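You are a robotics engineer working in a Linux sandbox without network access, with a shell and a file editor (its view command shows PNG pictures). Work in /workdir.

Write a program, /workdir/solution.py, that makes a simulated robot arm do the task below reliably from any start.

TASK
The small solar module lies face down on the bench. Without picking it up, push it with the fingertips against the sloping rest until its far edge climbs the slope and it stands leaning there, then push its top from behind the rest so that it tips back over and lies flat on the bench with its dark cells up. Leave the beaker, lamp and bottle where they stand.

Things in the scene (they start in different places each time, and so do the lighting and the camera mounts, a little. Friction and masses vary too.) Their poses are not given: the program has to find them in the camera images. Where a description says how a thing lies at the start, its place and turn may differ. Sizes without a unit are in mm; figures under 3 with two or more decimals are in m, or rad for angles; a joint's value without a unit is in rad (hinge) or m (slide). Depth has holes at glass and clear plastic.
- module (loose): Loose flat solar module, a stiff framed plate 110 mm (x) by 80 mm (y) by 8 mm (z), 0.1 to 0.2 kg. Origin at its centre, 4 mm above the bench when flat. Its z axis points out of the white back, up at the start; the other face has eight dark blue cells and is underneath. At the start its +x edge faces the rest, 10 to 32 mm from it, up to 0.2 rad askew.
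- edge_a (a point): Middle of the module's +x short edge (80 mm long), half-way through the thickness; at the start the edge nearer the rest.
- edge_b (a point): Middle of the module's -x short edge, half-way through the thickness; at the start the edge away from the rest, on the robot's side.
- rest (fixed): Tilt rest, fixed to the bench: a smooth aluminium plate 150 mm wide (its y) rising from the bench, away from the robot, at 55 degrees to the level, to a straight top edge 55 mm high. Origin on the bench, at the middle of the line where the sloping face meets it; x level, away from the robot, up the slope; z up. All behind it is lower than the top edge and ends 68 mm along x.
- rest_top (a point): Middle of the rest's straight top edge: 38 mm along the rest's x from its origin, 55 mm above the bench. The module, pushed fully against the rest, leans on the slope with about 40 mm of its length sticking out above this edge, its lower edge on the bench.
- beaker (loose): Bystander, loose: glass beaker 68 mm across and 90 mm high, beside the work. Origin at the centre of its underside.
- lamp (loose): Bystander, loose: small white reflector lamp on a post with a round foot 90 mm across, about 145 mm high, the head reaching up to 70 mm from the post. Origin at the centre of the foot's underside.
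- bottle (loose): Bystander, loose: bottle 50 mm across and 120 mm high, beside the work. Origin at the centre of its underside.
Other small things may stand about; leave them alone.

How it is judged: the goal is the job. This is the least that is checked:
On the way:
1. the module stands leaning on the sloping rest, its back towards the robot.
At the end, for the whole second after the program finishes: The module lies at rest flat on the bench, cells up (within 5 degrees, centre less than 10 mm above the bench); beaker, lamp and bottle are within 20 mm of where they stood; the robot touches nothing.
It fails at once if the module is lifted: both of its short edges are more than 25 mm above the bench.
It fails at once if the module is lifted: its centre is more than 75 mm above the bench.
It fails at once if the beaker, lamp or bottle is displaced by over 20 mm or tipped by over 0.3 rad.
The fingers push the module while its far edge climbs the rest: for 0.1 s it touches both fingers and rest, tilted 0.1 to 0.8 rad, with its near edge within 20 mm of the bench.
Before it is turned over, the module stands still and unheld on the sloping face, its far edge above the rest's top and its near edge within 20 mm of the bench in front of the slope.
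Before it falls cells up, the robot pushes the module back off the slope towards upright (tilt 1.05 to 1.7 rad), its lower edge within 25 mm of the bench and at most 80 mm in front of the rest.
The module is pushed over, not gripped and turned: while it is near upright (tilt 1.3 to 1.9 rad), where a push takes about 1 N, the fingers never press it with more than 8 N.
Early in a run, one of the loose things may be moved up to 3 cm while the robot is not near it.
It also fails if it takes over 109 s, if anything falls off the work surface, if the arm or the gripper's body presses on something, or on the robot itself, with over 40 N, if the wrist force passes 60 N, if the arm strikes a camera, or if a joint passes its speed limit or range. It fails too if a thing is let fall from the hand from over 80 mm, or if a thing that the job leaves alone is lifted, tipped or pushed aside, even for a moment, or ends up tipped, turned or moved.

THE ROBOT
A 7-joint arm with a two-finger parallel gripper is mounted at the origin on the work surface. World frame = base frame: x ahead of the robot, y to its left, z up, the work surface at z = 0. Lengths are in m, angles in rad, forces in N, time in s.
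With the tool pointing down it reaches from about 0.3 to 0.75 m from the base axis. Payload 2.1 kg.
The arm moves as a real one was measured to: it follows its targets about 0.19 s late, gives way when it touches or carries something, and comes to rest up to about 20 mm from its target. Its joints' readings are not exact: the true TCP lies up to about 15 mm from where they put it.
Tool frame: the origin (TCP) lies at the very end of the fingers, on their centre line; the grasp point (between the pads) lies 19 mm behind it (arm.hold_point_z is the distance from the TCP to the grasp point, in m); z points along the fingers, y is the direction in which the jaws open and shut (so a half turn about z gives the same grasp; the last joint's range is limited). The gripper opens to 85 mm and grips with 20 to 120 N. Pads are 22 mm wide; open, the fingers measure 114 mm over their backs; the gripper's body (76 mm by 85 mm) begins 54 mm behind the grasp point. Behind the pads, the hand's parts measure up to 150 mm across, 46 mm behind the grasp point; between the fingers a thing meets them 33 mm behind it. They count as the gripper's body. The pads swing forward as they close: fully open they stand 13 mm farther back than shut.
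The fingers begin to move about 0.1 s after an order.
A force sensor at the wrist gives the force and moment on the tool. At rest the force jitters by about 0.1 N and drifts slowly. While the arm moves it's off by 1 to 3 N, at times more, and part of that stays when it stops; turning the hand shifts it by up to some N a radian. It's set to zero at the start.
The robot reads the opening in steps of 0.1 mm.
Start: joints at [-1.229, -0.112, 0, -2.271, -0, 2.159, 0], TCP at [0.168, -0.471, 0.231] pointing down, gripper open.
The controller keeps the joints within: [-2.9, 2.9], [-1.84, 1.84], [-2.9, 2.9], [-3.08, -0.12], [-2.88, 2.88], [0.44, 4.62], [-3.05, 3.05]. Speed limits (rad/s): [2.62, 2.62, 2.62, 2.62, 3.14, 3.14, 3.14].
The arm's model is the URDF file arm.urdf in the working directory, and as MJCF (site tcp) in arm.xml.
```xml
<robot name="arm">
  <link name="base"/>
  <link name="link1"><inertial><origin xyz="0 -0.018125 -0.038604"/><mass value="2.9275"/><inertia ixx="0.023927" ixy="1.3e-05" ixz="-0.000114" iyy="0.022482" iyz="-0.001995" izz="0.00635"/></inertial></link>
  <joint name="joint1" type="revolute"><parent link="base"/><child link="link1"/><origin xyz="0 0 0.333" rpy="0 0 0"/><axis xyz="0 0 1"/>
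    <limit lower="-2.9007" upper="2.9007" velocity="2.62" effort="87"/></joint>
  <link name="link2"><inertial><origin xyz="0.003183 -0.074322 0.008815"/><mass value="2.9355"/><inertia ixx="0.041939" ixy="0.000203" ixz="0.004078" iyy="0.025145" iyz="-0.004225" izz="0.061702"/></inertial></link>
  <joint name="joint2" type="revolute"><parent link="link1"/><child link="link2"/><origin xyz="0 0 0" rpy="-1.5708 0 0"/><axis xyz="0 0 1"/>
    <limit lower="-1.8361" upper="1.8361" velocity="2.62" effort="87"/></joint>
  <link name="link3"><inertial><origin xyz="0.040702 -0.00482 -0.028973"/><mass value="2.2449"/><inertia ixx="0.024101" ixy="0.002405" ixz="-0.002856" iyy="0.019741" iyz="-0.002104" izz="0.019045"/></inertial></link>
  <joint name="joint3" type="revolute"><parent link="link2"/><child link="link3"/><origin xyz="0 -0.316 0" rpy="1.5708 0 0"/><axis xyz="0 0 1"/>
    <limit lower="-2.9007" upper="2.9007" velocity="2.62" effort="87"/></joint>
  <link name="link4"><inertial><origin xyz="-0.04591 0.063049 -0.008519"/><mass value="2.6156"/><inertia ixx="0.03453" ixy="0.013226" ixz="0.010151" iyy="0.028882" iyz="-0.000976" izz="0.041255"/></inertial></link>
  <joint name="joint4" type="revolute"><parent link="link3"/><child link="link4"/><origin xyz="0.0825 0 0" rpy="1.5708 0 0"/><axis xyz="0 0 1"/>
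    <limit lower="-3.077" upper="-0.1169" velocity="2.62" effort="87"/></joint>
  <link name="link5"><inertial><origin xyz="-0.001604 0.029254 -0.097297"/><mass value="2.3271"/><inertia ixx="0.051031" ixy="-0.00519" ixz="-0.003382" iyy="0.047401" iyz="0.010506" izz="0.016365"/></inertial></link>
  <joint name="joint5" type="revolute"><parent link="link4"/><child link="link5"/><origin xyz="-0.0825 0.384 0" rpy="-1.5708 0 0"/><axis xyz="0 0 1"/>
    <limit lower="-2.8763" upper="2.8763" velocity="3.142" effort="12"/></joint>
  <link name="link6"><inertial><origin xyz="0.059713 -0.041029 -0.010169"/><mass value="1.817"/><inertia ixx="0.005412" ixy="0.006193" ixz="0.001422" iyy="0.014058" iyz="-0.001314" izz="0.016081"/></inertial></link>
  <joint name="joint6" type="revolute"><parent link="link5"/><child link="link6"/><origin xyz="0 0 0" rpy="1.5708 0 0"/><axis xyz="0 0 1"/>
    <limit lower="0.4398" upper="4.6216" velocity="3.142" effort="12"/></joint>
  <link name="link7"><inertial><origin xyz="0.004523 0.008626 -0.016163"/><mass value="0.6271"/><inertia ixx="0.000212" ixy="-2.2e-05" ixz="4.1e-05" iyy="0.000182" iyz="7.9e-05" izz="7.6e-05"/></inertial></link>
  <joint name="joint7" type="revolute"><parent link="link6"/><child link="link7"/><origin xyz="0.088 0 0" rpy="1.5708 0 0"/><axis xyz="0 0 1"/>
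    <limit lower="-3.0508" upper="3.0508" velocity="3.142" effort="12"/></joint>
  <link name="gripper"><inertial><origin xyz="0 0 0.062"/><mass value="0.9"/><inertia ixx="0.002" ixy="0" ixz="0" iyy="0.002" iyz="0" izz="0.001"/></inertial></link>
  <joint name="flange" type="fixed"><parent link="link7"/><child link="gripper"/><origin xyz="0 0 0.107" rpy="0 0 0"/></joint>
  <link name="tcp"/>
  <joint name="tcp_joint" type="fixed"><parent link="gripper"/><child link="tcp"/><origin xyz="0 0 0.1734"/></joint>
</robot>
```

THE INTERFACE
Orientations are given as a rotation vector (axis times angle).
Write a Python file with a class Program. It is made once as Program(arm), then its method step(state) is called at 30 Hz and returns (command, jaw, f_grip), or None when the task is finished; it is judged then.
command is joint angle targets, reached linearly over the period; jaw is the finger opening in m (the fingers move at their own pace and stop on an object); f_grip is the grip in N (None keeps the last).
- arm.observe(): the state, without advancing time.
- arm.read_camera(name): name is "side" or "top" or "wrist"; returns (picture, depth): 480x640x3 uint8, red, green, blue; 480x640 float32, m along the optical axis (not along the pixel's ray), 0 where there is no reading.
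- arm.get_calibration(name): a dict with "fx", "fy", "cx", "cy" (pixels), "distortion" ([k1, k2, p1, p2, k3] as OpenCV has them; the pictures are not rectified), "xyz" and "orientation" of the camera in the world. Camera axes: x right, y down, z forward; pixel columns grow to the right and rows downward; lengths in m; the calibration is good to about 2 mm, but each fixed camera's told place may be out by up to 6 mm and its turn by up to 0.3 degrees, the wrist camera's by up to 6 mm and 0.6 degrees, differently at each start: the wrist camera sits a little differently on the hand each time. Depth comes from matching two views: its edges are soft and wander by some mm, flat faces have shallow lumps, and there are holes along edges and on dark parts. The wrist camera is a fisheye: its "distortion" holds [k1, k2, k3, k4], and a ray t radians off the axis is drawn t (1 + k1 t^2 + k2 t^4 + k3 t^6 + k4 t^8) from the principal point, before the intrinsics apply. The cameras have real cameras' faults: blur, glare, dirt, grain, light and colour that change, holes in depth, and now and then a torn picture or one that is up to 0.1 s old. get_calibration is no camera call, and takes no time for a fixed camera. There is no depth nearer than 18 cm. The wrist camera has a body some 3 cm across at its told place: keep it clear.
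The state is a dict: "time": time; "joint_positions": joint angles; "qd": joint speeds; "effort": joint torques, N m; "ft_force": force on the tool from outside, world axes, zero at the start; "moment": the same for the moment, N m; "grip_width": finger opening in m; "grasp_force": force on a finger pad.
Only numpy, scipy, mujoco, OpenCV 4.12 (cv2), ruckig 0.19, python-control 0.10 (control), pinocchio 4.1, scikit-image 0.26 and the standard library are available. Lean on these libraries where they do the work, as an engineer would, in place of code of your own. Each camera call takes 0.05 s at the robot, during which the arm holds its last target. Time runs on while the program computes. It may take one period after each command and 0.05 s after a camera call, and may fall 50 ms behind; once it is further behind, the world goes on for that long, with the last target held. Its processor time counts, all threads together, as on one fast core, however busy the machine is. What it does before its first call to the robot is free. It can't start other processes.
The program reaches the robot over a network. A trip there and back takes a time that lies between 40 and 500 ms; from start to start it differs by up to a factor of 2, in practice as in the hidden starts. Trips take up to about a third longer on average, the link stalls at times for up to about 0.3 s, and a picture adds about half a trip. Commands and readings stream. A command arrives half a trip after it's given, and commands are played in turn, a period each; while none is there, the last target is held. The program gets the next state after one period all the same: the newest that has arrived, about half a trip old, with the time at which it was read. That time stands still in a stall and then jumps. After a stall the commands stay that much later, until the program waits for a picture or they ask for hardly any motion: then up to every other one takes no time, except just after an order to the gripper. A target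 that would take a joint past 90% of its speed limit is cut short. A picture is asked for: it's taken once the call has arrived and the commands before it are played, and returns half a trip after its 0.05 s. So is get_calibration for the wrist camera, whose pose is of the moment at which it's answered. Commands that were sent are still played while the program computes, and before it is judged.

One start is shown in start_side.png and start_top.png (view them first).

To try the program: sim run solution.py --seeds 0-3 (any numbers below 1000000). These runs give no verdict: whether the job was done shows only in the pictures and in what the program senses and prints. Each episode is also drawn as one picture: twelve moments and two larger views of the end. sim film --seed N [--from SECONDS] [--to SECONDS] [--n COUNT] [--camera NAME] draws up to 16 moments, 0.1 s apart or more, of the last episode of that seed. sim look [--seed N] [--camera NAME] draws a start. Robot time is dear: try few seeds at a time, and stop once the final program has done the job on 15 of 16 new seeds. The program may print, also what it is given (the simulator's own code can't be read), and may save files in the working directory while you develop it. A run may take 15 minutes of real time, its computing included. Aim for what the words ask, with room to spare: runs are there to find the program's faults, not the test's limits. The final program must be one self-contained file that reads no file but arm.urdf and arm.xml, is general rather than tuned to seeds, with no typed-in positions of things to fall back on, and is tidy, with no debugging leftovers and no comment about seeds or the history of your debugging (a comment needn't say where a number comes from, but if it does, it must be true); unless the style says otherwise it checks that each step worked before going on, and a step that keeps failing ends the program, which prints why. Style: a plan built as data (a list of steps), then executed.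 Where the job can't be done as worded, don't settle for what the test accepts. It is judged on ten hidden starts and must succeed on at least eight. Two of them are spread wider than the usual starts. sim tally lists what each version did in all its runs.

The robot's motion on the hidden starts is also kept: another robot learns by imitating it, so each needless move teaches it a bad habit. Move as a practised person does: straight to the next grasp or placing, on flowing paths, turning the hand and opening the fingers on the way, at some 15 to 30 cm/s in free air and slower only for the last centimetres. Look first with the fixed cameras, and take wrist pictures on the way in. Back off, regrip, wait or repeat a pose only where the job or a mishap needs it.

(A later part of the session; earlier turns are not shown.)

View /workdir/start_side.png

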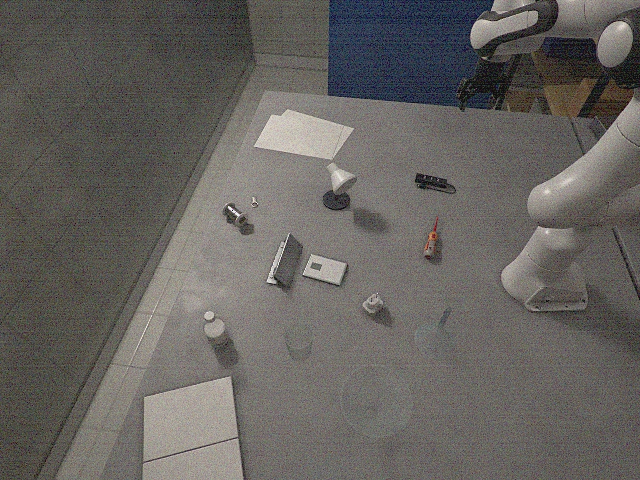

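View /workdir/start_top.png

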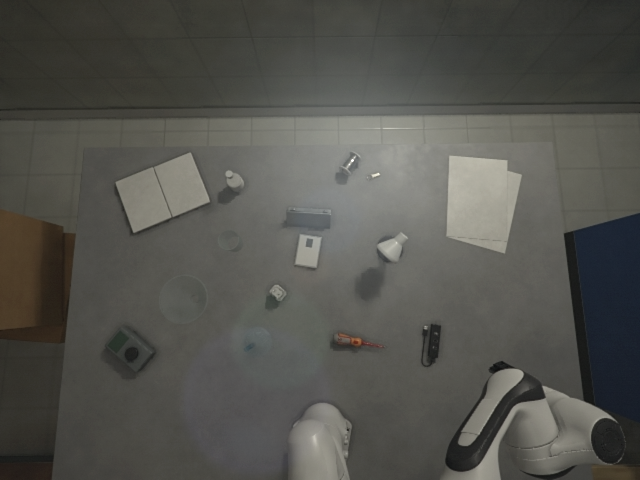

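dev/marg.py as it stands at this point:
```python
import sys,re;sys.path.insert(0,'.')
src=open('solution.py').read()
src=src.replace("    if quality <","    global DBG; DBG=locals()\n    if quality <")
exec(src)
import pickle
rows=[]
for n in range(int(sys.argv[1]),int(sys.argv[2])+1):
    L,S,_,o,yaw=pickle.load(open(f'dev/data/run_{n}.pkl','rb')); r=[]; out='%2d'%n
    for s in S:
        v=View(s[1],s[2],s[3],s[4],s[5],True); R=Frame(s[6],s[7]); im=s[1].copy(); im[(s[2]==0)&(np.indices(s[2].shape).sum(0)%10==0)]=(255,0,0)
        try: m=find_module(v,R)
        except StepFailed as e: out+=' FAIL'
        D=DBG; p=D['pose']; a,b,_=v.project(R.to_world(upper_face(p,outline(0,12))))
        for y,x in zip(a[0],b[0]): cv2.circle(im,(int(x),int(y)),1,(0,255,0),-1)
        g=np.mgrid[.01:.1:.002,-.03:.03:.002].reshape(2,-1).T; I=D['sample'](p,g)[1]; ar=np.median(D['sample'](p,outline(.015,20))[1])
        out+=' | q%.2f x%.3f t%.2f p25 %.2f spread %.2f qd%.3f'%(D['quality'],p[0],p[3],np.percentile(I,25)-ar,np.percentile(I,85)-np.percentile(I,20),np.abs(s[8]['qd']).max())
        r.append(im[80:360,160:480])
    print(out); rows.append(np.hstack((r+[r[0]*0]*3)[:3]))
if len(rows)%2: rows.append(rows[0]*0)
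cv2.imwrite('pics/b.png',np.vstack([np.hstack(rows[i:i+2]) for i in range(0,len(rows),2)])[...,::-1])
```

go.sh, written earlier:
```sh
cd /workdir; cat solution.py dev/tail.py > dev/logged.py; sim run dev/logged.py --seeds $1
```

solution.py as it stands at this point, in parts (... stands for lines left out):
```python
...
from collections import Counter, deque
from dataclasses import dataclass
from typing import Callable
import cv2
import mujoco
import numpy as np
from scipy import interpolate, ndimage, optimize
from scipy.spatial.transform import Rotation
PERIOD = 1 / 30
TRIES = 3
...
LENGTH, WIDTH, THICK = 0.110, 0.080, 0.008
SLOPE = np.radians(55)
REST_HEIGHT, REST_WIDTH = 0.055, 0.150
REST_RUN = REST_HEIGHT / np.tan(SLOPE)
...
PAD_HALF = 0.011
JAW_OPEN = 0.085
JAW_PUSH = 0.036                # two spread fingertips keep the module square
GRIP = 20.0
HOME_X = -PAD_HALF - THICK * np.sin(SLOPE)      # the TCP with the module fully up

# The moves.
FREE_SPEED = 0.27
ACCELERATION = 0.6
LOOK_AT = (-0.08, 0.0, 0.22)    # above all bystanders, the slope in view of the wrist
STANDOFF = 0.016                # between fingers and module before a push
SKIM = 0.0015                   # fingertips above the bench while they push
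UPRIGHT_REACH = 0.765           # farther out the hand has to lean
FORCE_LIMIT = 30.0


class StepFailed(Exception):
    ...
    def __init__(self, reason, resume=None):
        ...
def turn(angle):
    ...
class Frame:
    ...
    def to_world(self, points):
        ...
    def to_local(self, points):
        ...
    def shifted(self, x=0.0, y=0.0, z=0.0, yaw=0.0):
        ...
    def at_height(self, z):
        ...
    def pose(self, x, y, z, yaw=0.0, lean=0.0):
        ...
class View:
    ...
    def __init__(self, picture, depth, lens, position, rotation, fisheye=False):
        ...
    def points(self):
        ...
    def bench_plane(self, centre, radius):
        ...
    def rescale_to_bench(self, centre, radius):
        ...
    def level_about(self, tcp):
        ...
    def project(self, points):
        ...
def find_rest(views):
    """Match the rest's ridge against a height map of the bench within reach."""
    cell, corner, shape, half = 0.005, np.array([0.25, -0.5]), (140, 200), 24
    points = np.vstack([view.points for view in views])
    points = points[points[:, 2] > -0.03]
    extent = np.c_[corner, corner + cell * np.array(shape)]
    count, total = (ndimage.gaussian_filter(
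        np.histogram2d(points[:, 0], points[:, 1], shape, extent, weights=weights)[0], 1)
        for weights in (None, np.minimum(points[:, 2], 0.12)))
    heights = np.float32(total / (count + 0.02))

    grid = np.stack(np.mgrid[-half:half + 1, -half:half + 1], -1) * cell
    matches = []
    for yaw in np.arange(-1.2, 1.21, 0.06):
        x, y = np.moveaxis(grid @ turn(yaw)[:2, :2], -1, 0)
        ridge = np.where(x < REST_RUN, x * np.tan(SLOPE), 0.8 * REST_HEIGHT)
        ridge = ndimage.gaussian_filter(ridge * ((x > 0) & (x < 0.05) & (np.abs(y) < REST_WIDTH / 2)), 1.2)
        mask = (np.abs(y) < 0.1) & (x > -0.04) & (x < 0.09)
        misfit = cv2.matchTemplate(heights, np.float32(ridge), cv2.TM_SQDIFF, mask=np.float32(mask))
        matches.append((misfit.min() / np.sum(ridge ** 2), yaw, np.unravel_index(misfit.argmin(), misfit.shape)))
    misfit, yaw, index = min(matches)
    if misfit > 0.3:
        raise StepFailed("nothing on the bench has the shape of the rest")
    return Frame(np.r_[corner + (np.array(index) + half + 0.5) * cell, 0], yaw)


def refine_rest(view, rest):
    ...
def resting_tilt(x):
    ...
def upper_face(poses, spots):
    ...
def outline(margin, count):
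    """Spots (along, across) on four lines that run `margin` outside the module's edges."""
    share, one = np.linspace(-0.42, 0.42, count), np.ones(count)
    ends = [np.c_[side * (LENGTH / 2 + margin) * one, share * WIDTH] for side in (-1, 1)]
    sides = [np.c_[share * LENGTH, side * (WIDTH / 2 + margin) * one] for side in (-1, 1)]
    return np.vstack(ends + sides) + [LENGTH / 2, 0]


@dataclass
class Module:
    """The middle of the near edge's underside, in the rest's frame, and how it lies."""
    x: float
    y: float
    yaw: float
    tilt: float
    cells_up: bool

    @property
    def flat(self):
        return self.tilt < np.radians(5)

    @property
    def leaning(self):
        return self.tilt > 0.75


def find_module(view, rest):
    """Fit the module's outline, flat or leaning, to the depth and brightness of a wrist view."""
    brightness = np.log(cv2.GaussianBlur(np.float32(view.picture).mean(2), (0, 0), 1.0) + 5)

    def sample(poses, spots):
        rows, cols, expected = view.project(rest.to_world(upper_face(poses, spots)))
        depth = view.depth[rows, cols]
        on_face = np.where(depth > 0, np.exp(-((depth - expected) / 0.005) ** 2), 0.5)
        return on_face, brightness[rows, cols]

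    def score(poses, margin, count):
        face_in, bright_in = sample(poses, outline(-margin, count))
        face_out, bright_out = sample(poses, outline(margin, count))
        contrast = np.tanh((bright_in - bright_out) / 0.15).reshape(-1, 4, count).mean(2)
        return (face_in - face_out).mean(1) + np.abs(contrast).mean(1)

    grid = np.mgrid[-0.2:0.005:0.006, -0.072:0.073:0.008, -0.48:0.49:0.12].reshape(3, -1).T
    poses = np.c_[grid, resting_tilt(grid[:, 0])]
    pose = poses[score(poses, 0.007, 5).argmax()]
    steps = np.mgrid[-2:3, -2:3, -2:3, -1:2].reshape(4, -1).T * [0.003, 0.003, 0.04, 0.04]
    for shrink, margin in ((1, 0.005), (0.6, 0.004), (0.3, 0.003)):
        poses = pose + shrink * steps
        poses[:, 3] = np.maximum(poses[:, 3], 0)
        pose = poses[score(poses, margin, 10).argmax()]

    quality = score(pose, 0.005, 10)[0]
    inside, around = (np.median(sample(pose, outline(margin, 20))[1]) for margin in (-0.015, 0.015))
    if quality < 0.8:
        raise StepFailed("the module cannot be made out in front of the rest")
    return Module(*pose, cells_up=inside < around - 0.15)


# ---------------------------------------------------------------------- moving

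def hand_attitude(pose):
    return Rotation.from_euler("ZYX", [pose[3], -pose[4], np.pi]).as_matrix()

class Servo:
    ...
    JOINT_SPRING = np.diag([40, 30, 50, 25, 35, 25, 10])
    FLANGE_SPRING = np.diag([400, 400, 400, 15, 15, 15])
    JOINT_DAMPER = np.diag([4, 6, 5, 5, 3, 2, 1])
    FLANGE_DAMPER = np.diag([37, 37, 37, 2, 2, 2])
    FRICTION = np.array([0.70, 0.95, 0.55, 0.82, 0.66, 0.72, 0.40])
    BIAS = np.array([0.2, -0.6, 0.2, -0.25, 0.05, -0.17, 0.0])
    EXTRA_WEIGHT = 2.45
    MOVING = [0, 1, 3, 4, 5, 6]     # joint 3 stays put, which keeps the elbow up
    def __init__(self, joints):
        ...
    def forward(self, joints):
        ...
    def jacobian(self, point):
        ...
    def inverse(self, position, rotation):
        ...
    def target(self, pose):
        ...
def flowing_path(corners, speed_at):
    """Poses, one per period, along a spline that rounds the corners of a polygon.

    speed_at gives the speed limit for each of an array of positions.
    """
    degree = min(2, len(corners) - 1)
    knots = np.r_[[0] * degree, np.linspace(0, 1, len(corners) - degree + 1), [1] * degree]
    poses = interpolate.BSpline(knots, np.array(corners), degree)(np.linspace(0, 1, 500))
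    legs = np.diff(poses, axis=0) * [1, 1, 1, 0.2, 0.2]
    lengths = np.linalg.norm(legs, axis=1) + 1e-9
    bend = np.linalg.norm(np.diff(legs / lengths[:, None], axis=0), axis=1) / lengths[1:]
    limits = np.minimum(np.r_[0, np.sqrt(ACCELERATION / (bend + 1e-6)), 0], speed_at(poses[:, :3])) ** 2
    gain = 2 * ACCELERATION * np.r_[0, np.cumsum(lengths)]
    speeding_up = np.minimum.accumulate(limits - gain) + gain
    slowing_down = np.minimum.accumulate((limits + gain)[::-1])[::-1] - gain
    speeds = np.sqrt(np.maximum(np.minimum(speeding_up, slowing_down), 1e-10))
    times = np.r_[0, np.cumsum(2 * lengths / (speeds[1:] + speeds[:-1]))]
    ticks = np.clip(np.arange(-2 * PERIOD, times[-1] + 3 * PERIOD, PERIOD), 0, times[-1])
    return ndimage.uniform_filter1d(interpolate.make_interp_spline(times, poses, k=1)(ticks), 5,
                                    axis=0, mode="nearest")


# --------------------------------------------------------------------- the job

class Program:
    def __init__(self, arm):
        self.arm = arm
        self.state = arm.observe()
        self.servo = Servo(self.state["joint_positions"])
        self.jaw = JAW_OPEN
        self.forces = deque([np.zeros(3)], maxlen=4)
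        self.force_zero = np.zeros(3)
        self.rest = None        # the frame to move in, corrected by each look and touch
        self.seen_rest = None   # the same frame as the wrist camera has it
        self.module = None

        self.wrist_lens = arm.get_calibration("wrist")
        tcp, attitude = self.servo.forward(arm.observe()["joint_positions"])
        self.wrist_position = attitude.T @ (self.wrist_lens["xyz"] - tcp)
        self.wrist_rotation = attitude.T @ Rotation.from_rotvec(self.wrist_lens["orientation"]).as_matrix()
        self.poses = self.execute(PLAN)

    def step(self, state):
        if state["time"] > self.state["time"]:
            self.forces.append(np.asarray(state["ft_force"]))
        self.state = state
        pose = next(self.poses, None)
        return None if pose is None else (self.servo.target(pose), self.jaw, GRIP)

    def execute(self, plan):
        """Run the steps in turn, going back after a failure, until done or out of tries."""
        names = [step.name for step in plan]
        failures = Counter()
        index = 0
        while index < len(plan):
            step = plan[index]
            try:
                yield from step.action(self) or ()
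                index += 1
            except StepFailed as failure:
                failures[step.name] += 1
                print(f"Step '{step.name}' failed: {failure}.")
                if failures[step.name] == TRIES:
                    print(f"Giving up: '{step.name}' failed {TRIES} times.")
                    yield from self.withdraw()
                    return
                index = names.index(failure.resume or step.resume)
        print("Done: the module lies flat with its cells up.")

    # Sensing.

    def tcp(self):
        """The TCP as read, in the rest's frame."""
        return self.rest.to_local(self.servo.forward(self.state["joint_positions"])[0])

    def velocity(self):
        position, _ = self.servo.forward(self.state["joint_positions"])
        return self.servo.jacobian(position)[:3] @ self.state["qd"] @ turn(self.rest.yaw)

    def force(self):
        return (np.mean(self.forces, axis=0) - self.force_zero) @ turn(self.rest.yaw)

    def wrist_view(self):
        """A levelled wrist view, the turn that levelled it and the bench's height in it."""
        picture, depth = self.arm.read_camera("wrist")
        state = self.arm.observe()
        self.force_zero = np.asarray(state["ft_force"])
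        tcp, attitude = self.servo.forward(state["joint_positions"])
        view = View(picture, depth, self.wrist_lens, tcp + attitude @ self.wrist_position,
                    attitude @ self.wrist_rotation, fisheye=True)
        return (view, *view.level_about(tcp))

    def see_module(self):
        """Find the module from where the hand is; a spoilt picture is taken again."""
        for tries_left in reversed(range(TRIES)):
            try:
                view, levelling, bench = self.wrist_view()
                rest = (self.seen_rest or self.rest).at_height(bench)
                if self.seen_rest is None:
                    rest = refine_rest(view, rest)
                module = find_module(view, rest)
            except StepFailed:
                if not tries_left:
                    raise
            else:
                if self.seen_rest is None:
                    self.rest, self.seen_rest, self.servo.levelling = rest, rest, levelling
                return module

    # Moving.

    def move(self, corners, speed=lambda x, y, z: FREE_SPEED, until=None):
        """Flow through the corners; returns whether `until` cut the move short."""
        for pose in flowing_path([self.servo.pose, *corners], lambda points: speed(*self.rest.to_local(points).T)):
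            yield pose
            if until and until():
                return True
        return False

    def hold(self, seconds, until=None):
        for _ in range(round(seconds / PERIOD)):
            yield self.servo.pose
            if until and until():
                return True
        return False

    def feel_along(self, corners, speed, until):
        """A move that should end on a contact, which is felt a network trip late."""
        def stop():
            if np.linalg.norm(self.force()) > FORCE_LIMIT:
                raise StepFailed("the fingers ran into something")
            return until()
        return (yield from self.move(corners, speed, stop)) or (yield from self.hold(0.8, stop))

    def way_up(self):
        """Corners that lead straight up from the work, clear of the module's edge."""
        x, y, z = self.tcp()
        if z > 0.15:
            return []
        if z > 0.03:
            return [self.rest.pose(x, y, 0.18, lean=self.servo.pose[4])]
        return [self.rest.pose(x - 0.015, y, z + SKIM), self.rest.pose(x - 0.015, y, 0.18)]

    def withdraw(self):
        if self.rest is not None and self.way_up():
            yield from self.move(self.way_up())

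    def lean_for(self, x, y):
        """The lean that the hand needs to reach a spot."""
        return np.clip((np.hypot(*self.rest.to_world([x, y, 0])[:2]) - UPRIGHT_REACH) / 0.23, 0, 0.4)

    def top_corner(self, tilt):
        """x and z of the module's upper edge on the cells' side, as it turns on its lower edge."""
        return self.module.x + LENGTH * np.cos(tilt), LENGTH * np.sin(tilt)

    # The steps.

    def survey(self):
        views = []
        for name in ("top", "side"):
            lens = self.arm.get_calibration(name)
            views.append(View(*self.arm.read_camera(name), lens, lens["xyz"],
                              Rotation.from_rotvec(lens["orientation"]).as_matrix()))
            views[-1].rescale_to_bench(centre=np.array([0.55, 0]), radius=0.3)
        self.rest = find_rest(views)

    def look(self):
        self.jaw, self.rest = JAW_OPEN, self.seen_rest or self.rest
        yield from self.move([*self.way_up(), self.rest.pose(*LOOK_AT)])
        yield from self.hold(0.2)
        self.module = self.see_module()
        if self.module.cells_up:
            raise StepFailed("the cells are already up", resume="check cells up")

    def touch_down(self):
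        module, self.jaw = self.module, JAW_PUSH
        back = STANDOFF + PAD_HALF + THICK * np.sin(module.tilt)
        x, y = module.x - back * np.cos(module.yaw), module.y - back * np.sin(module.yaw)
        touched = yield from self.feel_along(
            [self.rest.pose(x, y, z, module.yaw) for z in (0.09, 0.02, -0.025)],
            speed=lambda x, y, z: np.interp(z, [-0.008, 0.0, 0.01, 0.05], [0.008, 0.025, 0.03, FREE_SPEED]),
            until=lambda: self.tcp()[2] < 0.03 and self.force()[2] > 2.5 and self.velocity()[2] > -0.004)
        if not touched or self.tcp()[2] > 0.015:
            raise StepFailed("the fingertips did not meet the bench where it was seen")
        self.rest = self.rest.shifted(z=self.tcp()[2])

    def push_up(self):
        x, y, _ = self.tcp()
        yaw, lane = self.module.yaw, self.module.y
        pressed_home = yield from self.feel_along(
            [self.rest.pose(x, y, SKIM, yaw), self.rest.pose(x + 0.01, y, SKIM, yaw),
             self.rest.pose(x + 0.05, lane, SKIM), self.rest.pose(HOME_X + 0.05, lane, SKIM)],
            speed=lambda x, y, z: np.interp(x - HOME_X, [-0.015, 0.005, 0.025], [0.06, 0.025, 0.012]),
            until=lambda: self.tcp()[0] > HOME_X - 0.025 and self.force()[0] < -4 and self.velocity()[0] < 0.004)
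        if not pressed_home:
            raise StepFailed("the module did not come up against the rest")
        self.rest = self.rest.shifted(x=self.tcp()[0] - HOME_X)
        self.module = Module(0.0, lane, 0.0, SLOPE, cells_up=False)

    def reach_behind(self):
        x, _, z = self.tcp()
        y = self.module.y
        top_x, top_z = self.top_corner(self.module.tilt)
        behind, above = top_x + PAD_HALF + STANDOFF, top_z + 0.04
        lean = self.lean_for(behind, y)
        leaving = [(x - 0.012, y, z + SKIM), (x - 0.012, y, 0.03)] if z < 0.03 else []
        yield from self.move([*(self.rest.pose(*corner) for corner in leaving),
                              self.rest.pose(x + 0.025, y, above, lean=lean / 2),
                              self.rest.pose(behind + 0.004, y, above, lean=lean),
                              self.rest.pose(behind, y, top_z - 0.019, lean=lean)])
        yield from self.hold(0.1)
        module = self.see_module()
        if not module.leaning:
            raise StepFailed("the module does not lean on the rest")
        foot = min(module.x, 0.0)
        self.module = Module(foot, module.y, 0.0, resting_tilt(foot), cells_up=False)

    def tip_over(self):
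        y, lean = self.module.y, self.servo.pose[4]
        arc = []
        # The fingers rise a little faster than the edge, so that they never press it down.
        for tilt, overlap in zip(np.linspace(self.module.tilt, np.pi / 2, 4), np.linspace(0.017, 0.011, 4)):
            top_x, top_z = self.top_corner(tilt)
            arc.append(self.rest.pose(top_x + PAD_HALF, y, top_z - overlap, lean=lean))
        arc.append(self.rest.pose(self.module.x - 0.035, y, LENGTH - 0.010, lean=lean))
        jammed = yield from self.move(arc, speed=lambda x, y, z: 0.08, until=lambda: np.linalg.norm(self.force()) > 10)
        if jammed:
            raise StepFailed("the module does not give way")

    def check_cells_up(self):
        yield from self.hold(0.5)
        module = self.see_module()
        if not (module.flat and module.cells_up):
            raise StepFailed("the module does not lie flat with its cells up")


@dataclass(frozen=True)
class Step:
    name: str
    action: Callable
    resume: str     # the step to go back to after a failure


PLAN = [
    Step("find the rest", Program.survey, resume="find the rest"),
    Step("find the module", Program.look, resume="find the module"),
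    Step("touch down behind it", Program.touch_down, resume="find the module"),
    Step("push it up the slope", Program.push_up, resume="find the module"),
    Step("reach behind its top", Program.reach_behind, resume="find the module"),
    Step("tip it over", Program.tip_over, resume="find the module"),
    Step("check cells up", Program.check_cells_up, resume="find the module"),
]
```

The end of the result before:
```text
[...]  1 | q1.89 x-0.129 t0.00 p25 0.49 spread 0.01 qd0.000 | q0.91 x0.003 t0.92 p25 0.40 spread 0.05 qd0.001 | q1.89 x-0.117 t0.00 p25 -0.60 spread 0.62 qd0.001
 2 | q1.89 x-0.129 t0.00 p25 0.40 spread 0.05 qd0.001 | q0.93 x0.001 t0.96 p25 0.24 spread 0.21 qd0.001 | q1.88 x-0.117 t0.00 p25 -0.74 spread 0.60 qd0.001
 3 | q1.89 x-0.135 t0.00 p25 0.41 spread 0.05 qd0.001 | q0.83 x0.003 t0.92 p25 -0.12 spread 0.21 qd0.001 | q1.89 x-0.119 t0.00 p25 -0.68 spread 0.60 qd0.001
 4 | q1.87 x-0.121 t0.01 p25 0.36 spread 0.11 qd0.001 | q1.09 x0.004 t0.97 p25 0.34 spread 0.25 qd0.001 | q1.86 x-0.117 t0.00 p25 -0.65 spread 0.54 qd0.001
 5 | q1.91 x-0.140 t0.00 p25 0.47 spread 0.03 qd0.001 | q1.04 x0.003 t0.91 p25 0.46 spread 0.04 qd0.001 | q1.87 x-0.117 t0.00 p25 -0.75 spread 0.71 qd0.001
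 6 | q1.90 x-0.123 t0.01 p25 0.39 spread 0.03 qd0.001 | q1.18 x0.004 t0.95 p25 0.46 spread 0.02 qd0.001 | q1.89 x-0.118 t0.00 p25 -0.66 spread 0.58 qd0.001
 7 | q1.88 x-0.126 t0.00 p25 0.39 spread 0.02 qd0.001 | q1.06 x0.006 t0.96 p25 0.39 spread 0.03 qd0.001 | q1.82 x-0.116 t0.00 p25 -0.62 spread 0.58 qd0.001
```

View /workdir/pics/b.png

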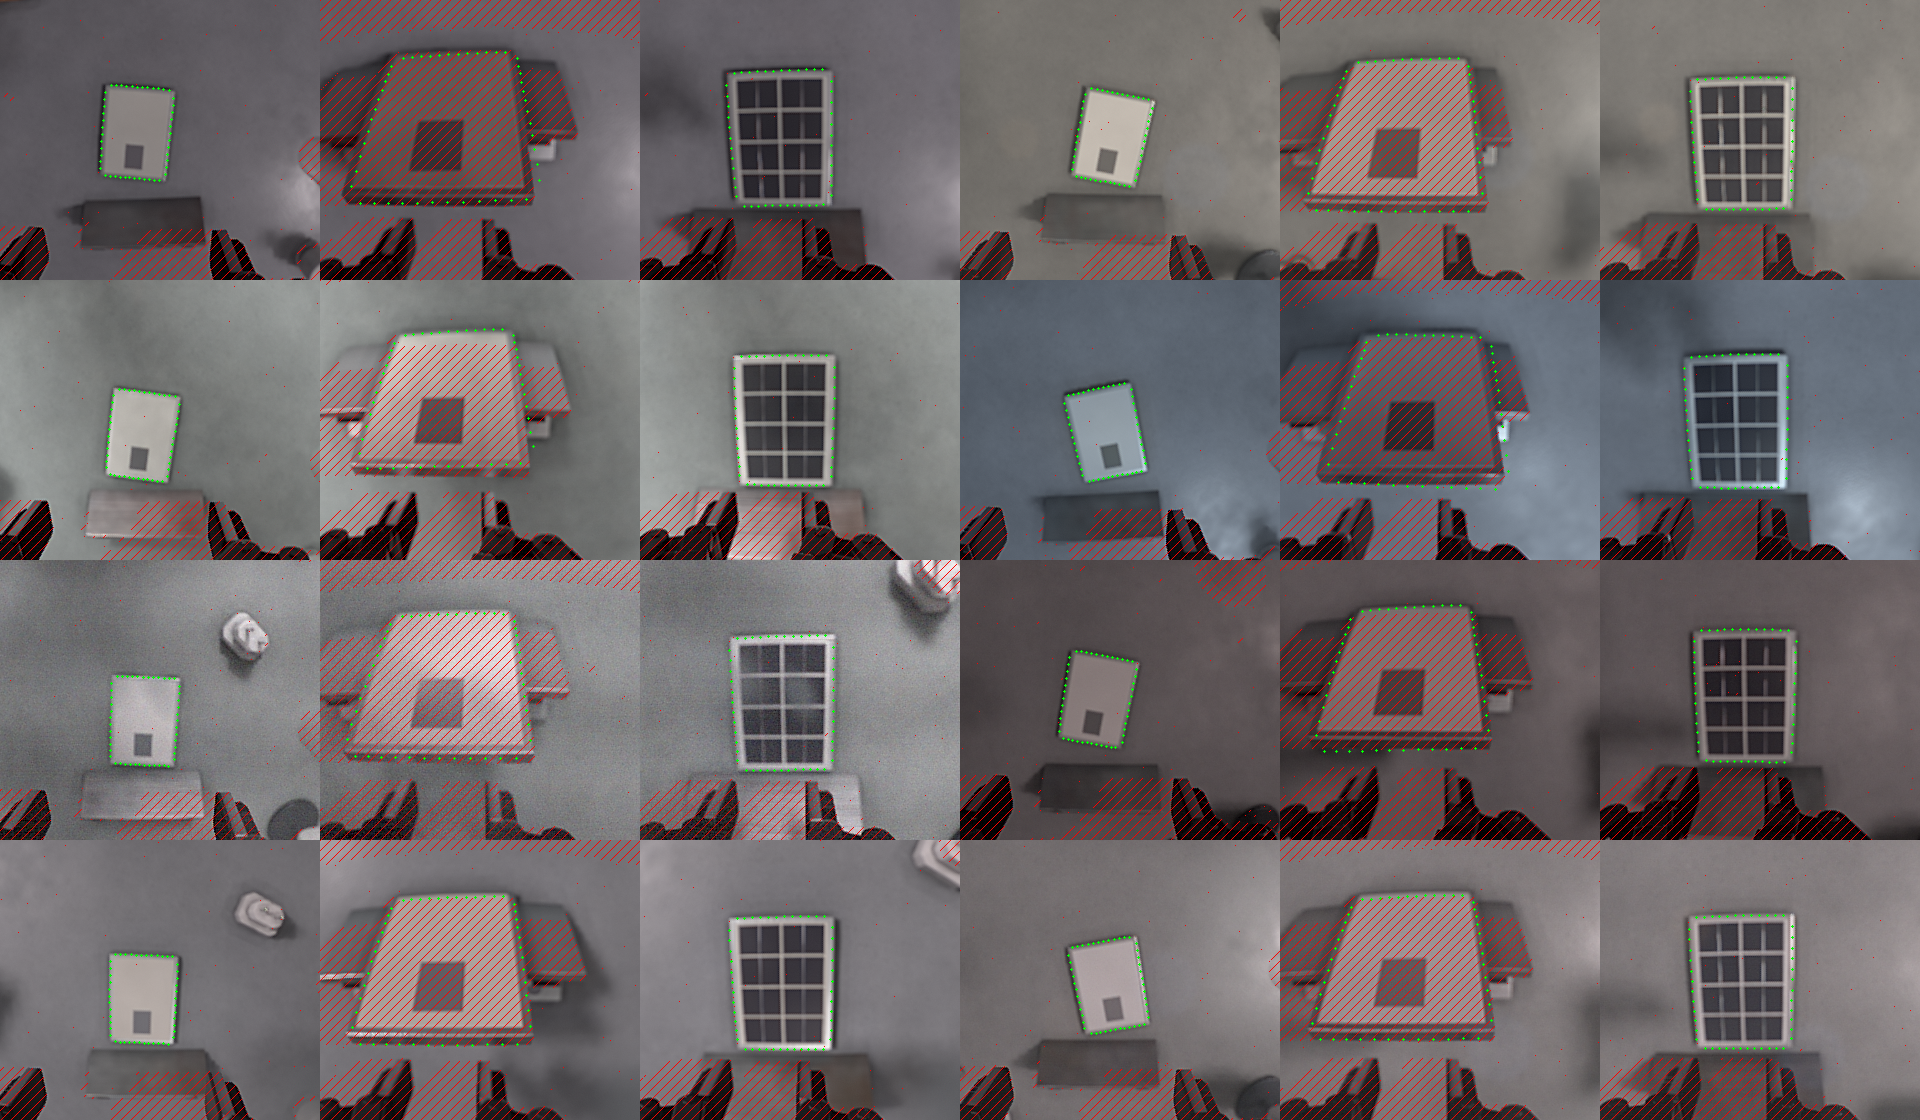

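```bash
cd /workdir; python - <<'E'
s=open('solution.py').read()
def rep(a,b):
    global s
    assert s.count(a)==1,a
    s=s.replace(a,b)
rep('''        self.rest = None        # the frame to move in, corrected by each look and touch
        self.seen_rest = None   # the same frame as the wrist camera has it
''','''        self.rest = None
        self.rest_refined = False
''')
rep('''                rest = (self.seen_rest or self.rest).at_height(bench)
                if self.seen_rest is None:
''','''                rest = self.rest.at_height(bench)
                if not self.rest_refined:
''')
rep('''                if self.seen_rest is None:
                    self.rest, self.seen_rest, self.servo.levelling = rest, rest, levelling
''','''                if not self.rest_refined:
                    self.rest, self.servo.levelling, self.rest_refined = rest, levelling, True
''')
rep("self.jaw, self.rest = JAW_OPEN, self.seen_rest or self.rest","self.jaw = JAW_OPEN")
rep("        if self.module.cells_up:","        if self.module.cells_up and not self.module.leaning:")
rep("self.force()[2] > 2.5","self.force()[2] > 3")
rep("np.array([0.25, -0.5]), (140, 200), 24","np.array([0.2, -0.6]), (150, 240), 24")
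rep("-0.48:0.49:0.12","-0.6:0.61:0.12")
rep('''    quality = score(pose, 0.005, 10)[0]
    inside, around = (np.median(sample(pose, outline(margin, 20))[1]) for margin in (-0.015, 0.015))
    if quality < 0.8:
        raise StepFailed("the module cannot be made out in front of the rest")
    return Module(*pose, cells_up=inside < around - 0.15)
''','''    quality = score(pose, 0.005, 10)[0]
    if quality < 0.8:
        raise StepFailed("the module cannot be made out in front of the rest")
    face = sample(pose, np.mgrid[0.01:0.1:0.002, -0.03:0.03:0.002].reshape(2, -1).T)[1]
    bench = sample(pose, outline(0.015, 20))[1]
    return Module(*pose, cells_up=np.percentile(face, 25) < np.median(bench) - 0.15)
''')
rep('''
    @property
    def leaning(self):
        return self.tilt > 0.75
''','''
    @property
    def leaning(self):
        return self.tilt > 0.75

    def top_edge(self, tilt):
        """x and z of the far edge on the cells' side, when turned on the near edge to `tilt`."""
        return self.x + LENGTH * np.cos(tilt), LENGTH * np.sin(tilt)
''')
a=s.index("    def top_corner"); b=s.index("    # The steps.")
s=s[:a]+s[b:]
a=s.index("        self.rest = self.rest.shifted(x=self.tcp()[0] - HOME_X)"); b=s.index("    def check_cells_up")
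s=s[:a]+'''
    def reach_over(self):
        """Let go, and arch over the module to where the wrist camera sees it lean."""
        x, y, z = self.tcp()
        over, above = LENGTH * np.cos(SLOPE) + PAD_HALF, LENGTH * np.sin(SLOPE) + 0.05
        lean = self.lean_for(over + STANDOFF, y)
        yield from self.move([self.rest.pose(x - 0.012, y, z + SKIM), self.rest.pose(x - 0.012, y, 0.03),
                              self.rest.pose(x + 0.025, y, above, lean=lean / 2),
                              self.rest.pose(over, y, above, lean=lean)])
        yield from self.hold(0.1)
        self.module = self.see_module()
        if not self.module.leaning:
            raise StepFailed("the module does not lean on the rest")

    def tip_over(self):
        """Dip behind the module's top edge and take it round its arc, past upright."""
        module = self.module
        tilts = np.linspace(min(module.tilt, SLOPE), np.pi / 2, 4)
        edge_x, edge_z = module.top_edge(tilts)
        behind = edge_x[0] + PAD_HALF + STANDOFF + 0.004
        # The fingers rise a little faster than the edge, so that they never press it down.
        overlap = np.linspace(0.017, 0.011, len(tilts))
        corners = [(behind, edge_z[0] + 0.025), (behind, edge_z[0] - 0.023),
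                   *zip(edge_x + PAD_HALF, edge_z - overlap), (module.x - 0.035, LENGTH - 0.010)]
        jammed = yield from self.move(
            [self.rest.pose(x, module.y, z, lean=self.servo.pose[4]) for x, z in corners],
            speed=lambda x, y, z: np.where(x > edge_x[0] + PAD_HALF + 0.005, FREE_SPEED, TIP_SPEED),
            until=lambda: np.linalg.norm(self.force()) > 10)
        if jammed:
            raise StepFailed("the module does not give way")

'''+s[b:]
rep("FREE_SPEED = 0.27\n","FREE_SPEED = 0.27\nPUSH_SPEED = 0.06\nTIP_SPEED = 0.08\n")
rep("[0.06, 0.025, 0.012]","[PUSH_SPEED, 0.025, 0.012]")
rep('Step("reach behind its top", Program.reach_behind,','Step("reach over its top", Program.reach_over,')
open('solution.py','w').write(s)
E
bash dev/go.sh 10-13; python dev/plot.py 8 9; python dev/marg.py 8 11
```

View /workdir/pics/a.png

View /workdir/pics/b.png

```text
seed 10: ran (19.09 s, 0.16 s of it while the program computed)
  peaks (forces smoothed over 0.04 s; joint_speed as a share of its limit): {'wrist_N': 13.2, 'joint_speed': 0.32}
  printed:
    0.17 find the rest 
    1.32 find the module ('rest', [0.5675, -0.0275, 0.0], -0.36, 'tcp', [-0.2184, -0.5556, 0.228])
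       module [-0.131, -0.0181, 0.136, 0.0] False bench 0.0032
    5.20 touch down behind it ('rest', [0.5767, -0.0424, 0.0032], -0.293, 'tcp', [-0.096, 0.0083, 0.2166])
    7.65 push it up the slope ('rest', [0.5767, -0.0424, 0.0033], -0.293, 'tcp', [-0.158, -0.0217, 0.0])
    11.38 reach over its top ('rest', [0.5767, -0.0424, 0.0033], -0.293, 'tcp', [-0.0192, -0.0184, 0.0019])
       module [0.001, -0.016, 0.004, 0.9639] False bench 0.0046
    13.93 tip it over ('rest', [0.5767, -0.0424, 0.0033], -0.293, 'tcp', [0.0213, -0.0186, 0.1364])
    16.51 check cells up ('rest', [0.5767, -0.0424, 0.0033], -0.293, 'tcp', [-0.0096, -0.0163, 0.0983])
       module [-0.1181, -0.0139, 0.024, 0.0] True bench 0.0033
    Done: the module lies flat with its cells up.
    level [0.028 0.02  0.   ]
    log 9
seed 11: ran (21.47 s, 0.12 s of it while the program computed)
  peaks (forces smoothed over 0.04 s; joint_speed as a share of its limit): {'wrist_N': 14.8, 'joint_speed': 0.33}
  printed:
    0.32 find the rest 
    2.27 find the module ('rest', [0.5775, -0.0425, 0.0], -0.24, 'tcp', [-0.2966, -0.5133, 0.228])
       module [-0.1391, 0.0258, -0.156, 0.0] False bench 0.0008
    6.40 touch down behind it ('rest', [0.5884, -0.0406, 0.0008], -0.255, 'tcp', [-0.1289, -0.0984, 0.2202])
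    9.03 push it up the slope ('rest', [0.5884, -0.0406, 0.0034], -0.255, 'tcp', [-0.1657, 0.0299, 0.0])
    12.91 reach over its top ('rest', [0.5884, -0.0406, 0.0034], -0.255, 'tcp', [-0.0208, 0.0256, 0.002])
       module [0.0028, 0.0249, -0.012, 0.9879] False bench 0.0029
    15.83 tip it over ('rest', [0.5884, -0.0406, 0.0034], -0.255, 'tcp', [-0.0029, 0.026, 0.1131])
    18.45 check cells up ('rest', [0.5884, -0.0406, 0.0034], -0.255, 'tcp', [0.0085, 0.0246, 0.0976])
       module [-0.1181, 0.0287, -0.012, 0.0] True bench 0.0020
    Done: the module lies flat with its cells up.
    level [0.016 0.024 0.   ]
    log 11
seed 12: ran (19.95 s, 0.1 s of it while the program computed)
  peaks (forces smoothed over 0.04 s; joint_speed as a share of its limit): {'wrist_N': 10.05, 'joint_speed': 0.39}
  printed:
    0.17 find the rest 
    1.52 find the module ('rest', [0.6825, -0.0225, 0.0], 0.0, 'tcp', [-0.5151, -0.4481, 0.228])
       module [-0.134, 0.0012, -0.16, 0.0] False bench 0.0099
    5.56 touch down behind it ('rest', [0.682, -0.0266, 0.0099], 0.004, 'tcp', [-0.0971, -0.0117, 0.2108])
    8.36 push it up the slope ('rest', [0.682, -0.0266, 0.0044], 0.004, 'tcp', [-0.1616, 0.0057, 0.0])
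    12.35 reach over its top ('rest', [0.682, -0.0266, 0.0044], 0.004, 'tcp', [-0.0126, 0.0007, 0.0018])
       module [0.0019, 0.0, -0.024, 0.9759] False bench 0.0115
    14.80 tip it over ('rest', [0.682, -0.0266, 0.0044], 0.004, 'tcp', [0.0182, 0.0001, 0.1316])
    17.37 check cells up ('rest', [0.682, -0.0266, 0.0044], 0.004, 'tcp', [-0.0059, 0.0001, 0.0978])
       module [-0.1172, 0.0032, 0.0, 0.0] True bench 0.0102
    Done: the module lies flat with its cells up.
    level [0.03  0.022 0.   ]
    log 10
seed 13: ran (20.31 s, 0.1 s of it while the program computed)
  peaks (forces smoothed over 0.04 s; joint_speed as a share of its limit): {'wrist_N': 9.9, 'joint_speed': 0.38}
  printed:
    0.17 find the rest 
    1.50 find the module ('rest', [0.6775, 0.0825, 0.0], -0.06, 'tcp', [-0.476, -0.5826, 0.228])
       module [-0.14, 0.0261, -0.176, 0.0] False bench 0.0084
    5.75 touch down behind it ('rest', [0.6782, 0.0805, 0.0084], -0.091, 'tcp', [-0.09, -0.0132, 0.2122])
    8.55 push it up the slope ('rest', [0.6782, 0.0805, 0.0043], -0.091, 'tcp', [-0.168, 0.0317, 0.0])
    12.58 reach over its top ('rest', [0.6782, 0.0805, 0.0043], -0.091, 'tcp', [-0.0147, 0.0255, 0.002])
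       module [0.001, 0.0261, 0.0, 0.9639] False bench 0.0102
    15.13 tip it over ('rest', [0.6782, 0.0805, 0.0043], -0.091, 'tcp', [0.0142, 0.0249, 0.1276])
    17.65 check cells up ('rest', [0.6782, 0.0805, 0.0043], -0.091, 'tcp', [-0.0005, 0.0256, 0.0973])
       module [-0.1163, 0.0291, 0.012, 0.0] True bench 0.0089
    Done: the module lies flat with its cells up.
    level [0.016 0.02  0.   ]
    log 8
seed 10 drawn, picture: /workdir/pics/film_24_10.png
seed 11 drawn, picture: /workdir/pics/film_24_11.png
seed 12 drawn, picture: /workdir/pics/film_24_12.png
seed 13 drawn, picture: /workdir/pics/film_24_13.png
4 run
 8 | q1.89 x-0.140 t0.00 p25 0.39 spread 0.02 qd0.001 | q1.58 x0.001 t0.96 p25 0.29 spread 0.02 qd0.002 | q1.85 x-0.116 t0.00 p25 -0.82 spread 0.72 qd0.001
 9 | q1.88 x-0.131 t0.00 p25 0.43 spread 0.01 qd0.001 | q1.59 x0.001 t0.96 p25 0.63 spread 0.03 qd0.001 | q1.87 x-0.118 t0.00 p25 -0.80 spread 0.72 qd0.001
10 | q1.89 x-0.134 t0.00 p25 0.27 spread 0.14 qd0.002 | q1.43 x0.002 t0.98 p25 0.09 spread 0.17 qd0.001 | q1.88 x-0.117 t0.00 p25 -0.75 spread 0.74 qd0.000
11 | q1.88 x-0.139 t0.00 p25 0.31 spread 0.04 qd0.001 | q1.53 x0.003 t0.99 p25 0.47 spread 0.03 qd0.001 | q1.86 x-0.118 t0.00 p25 -0.74 spread 0.57 qd0.001
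```

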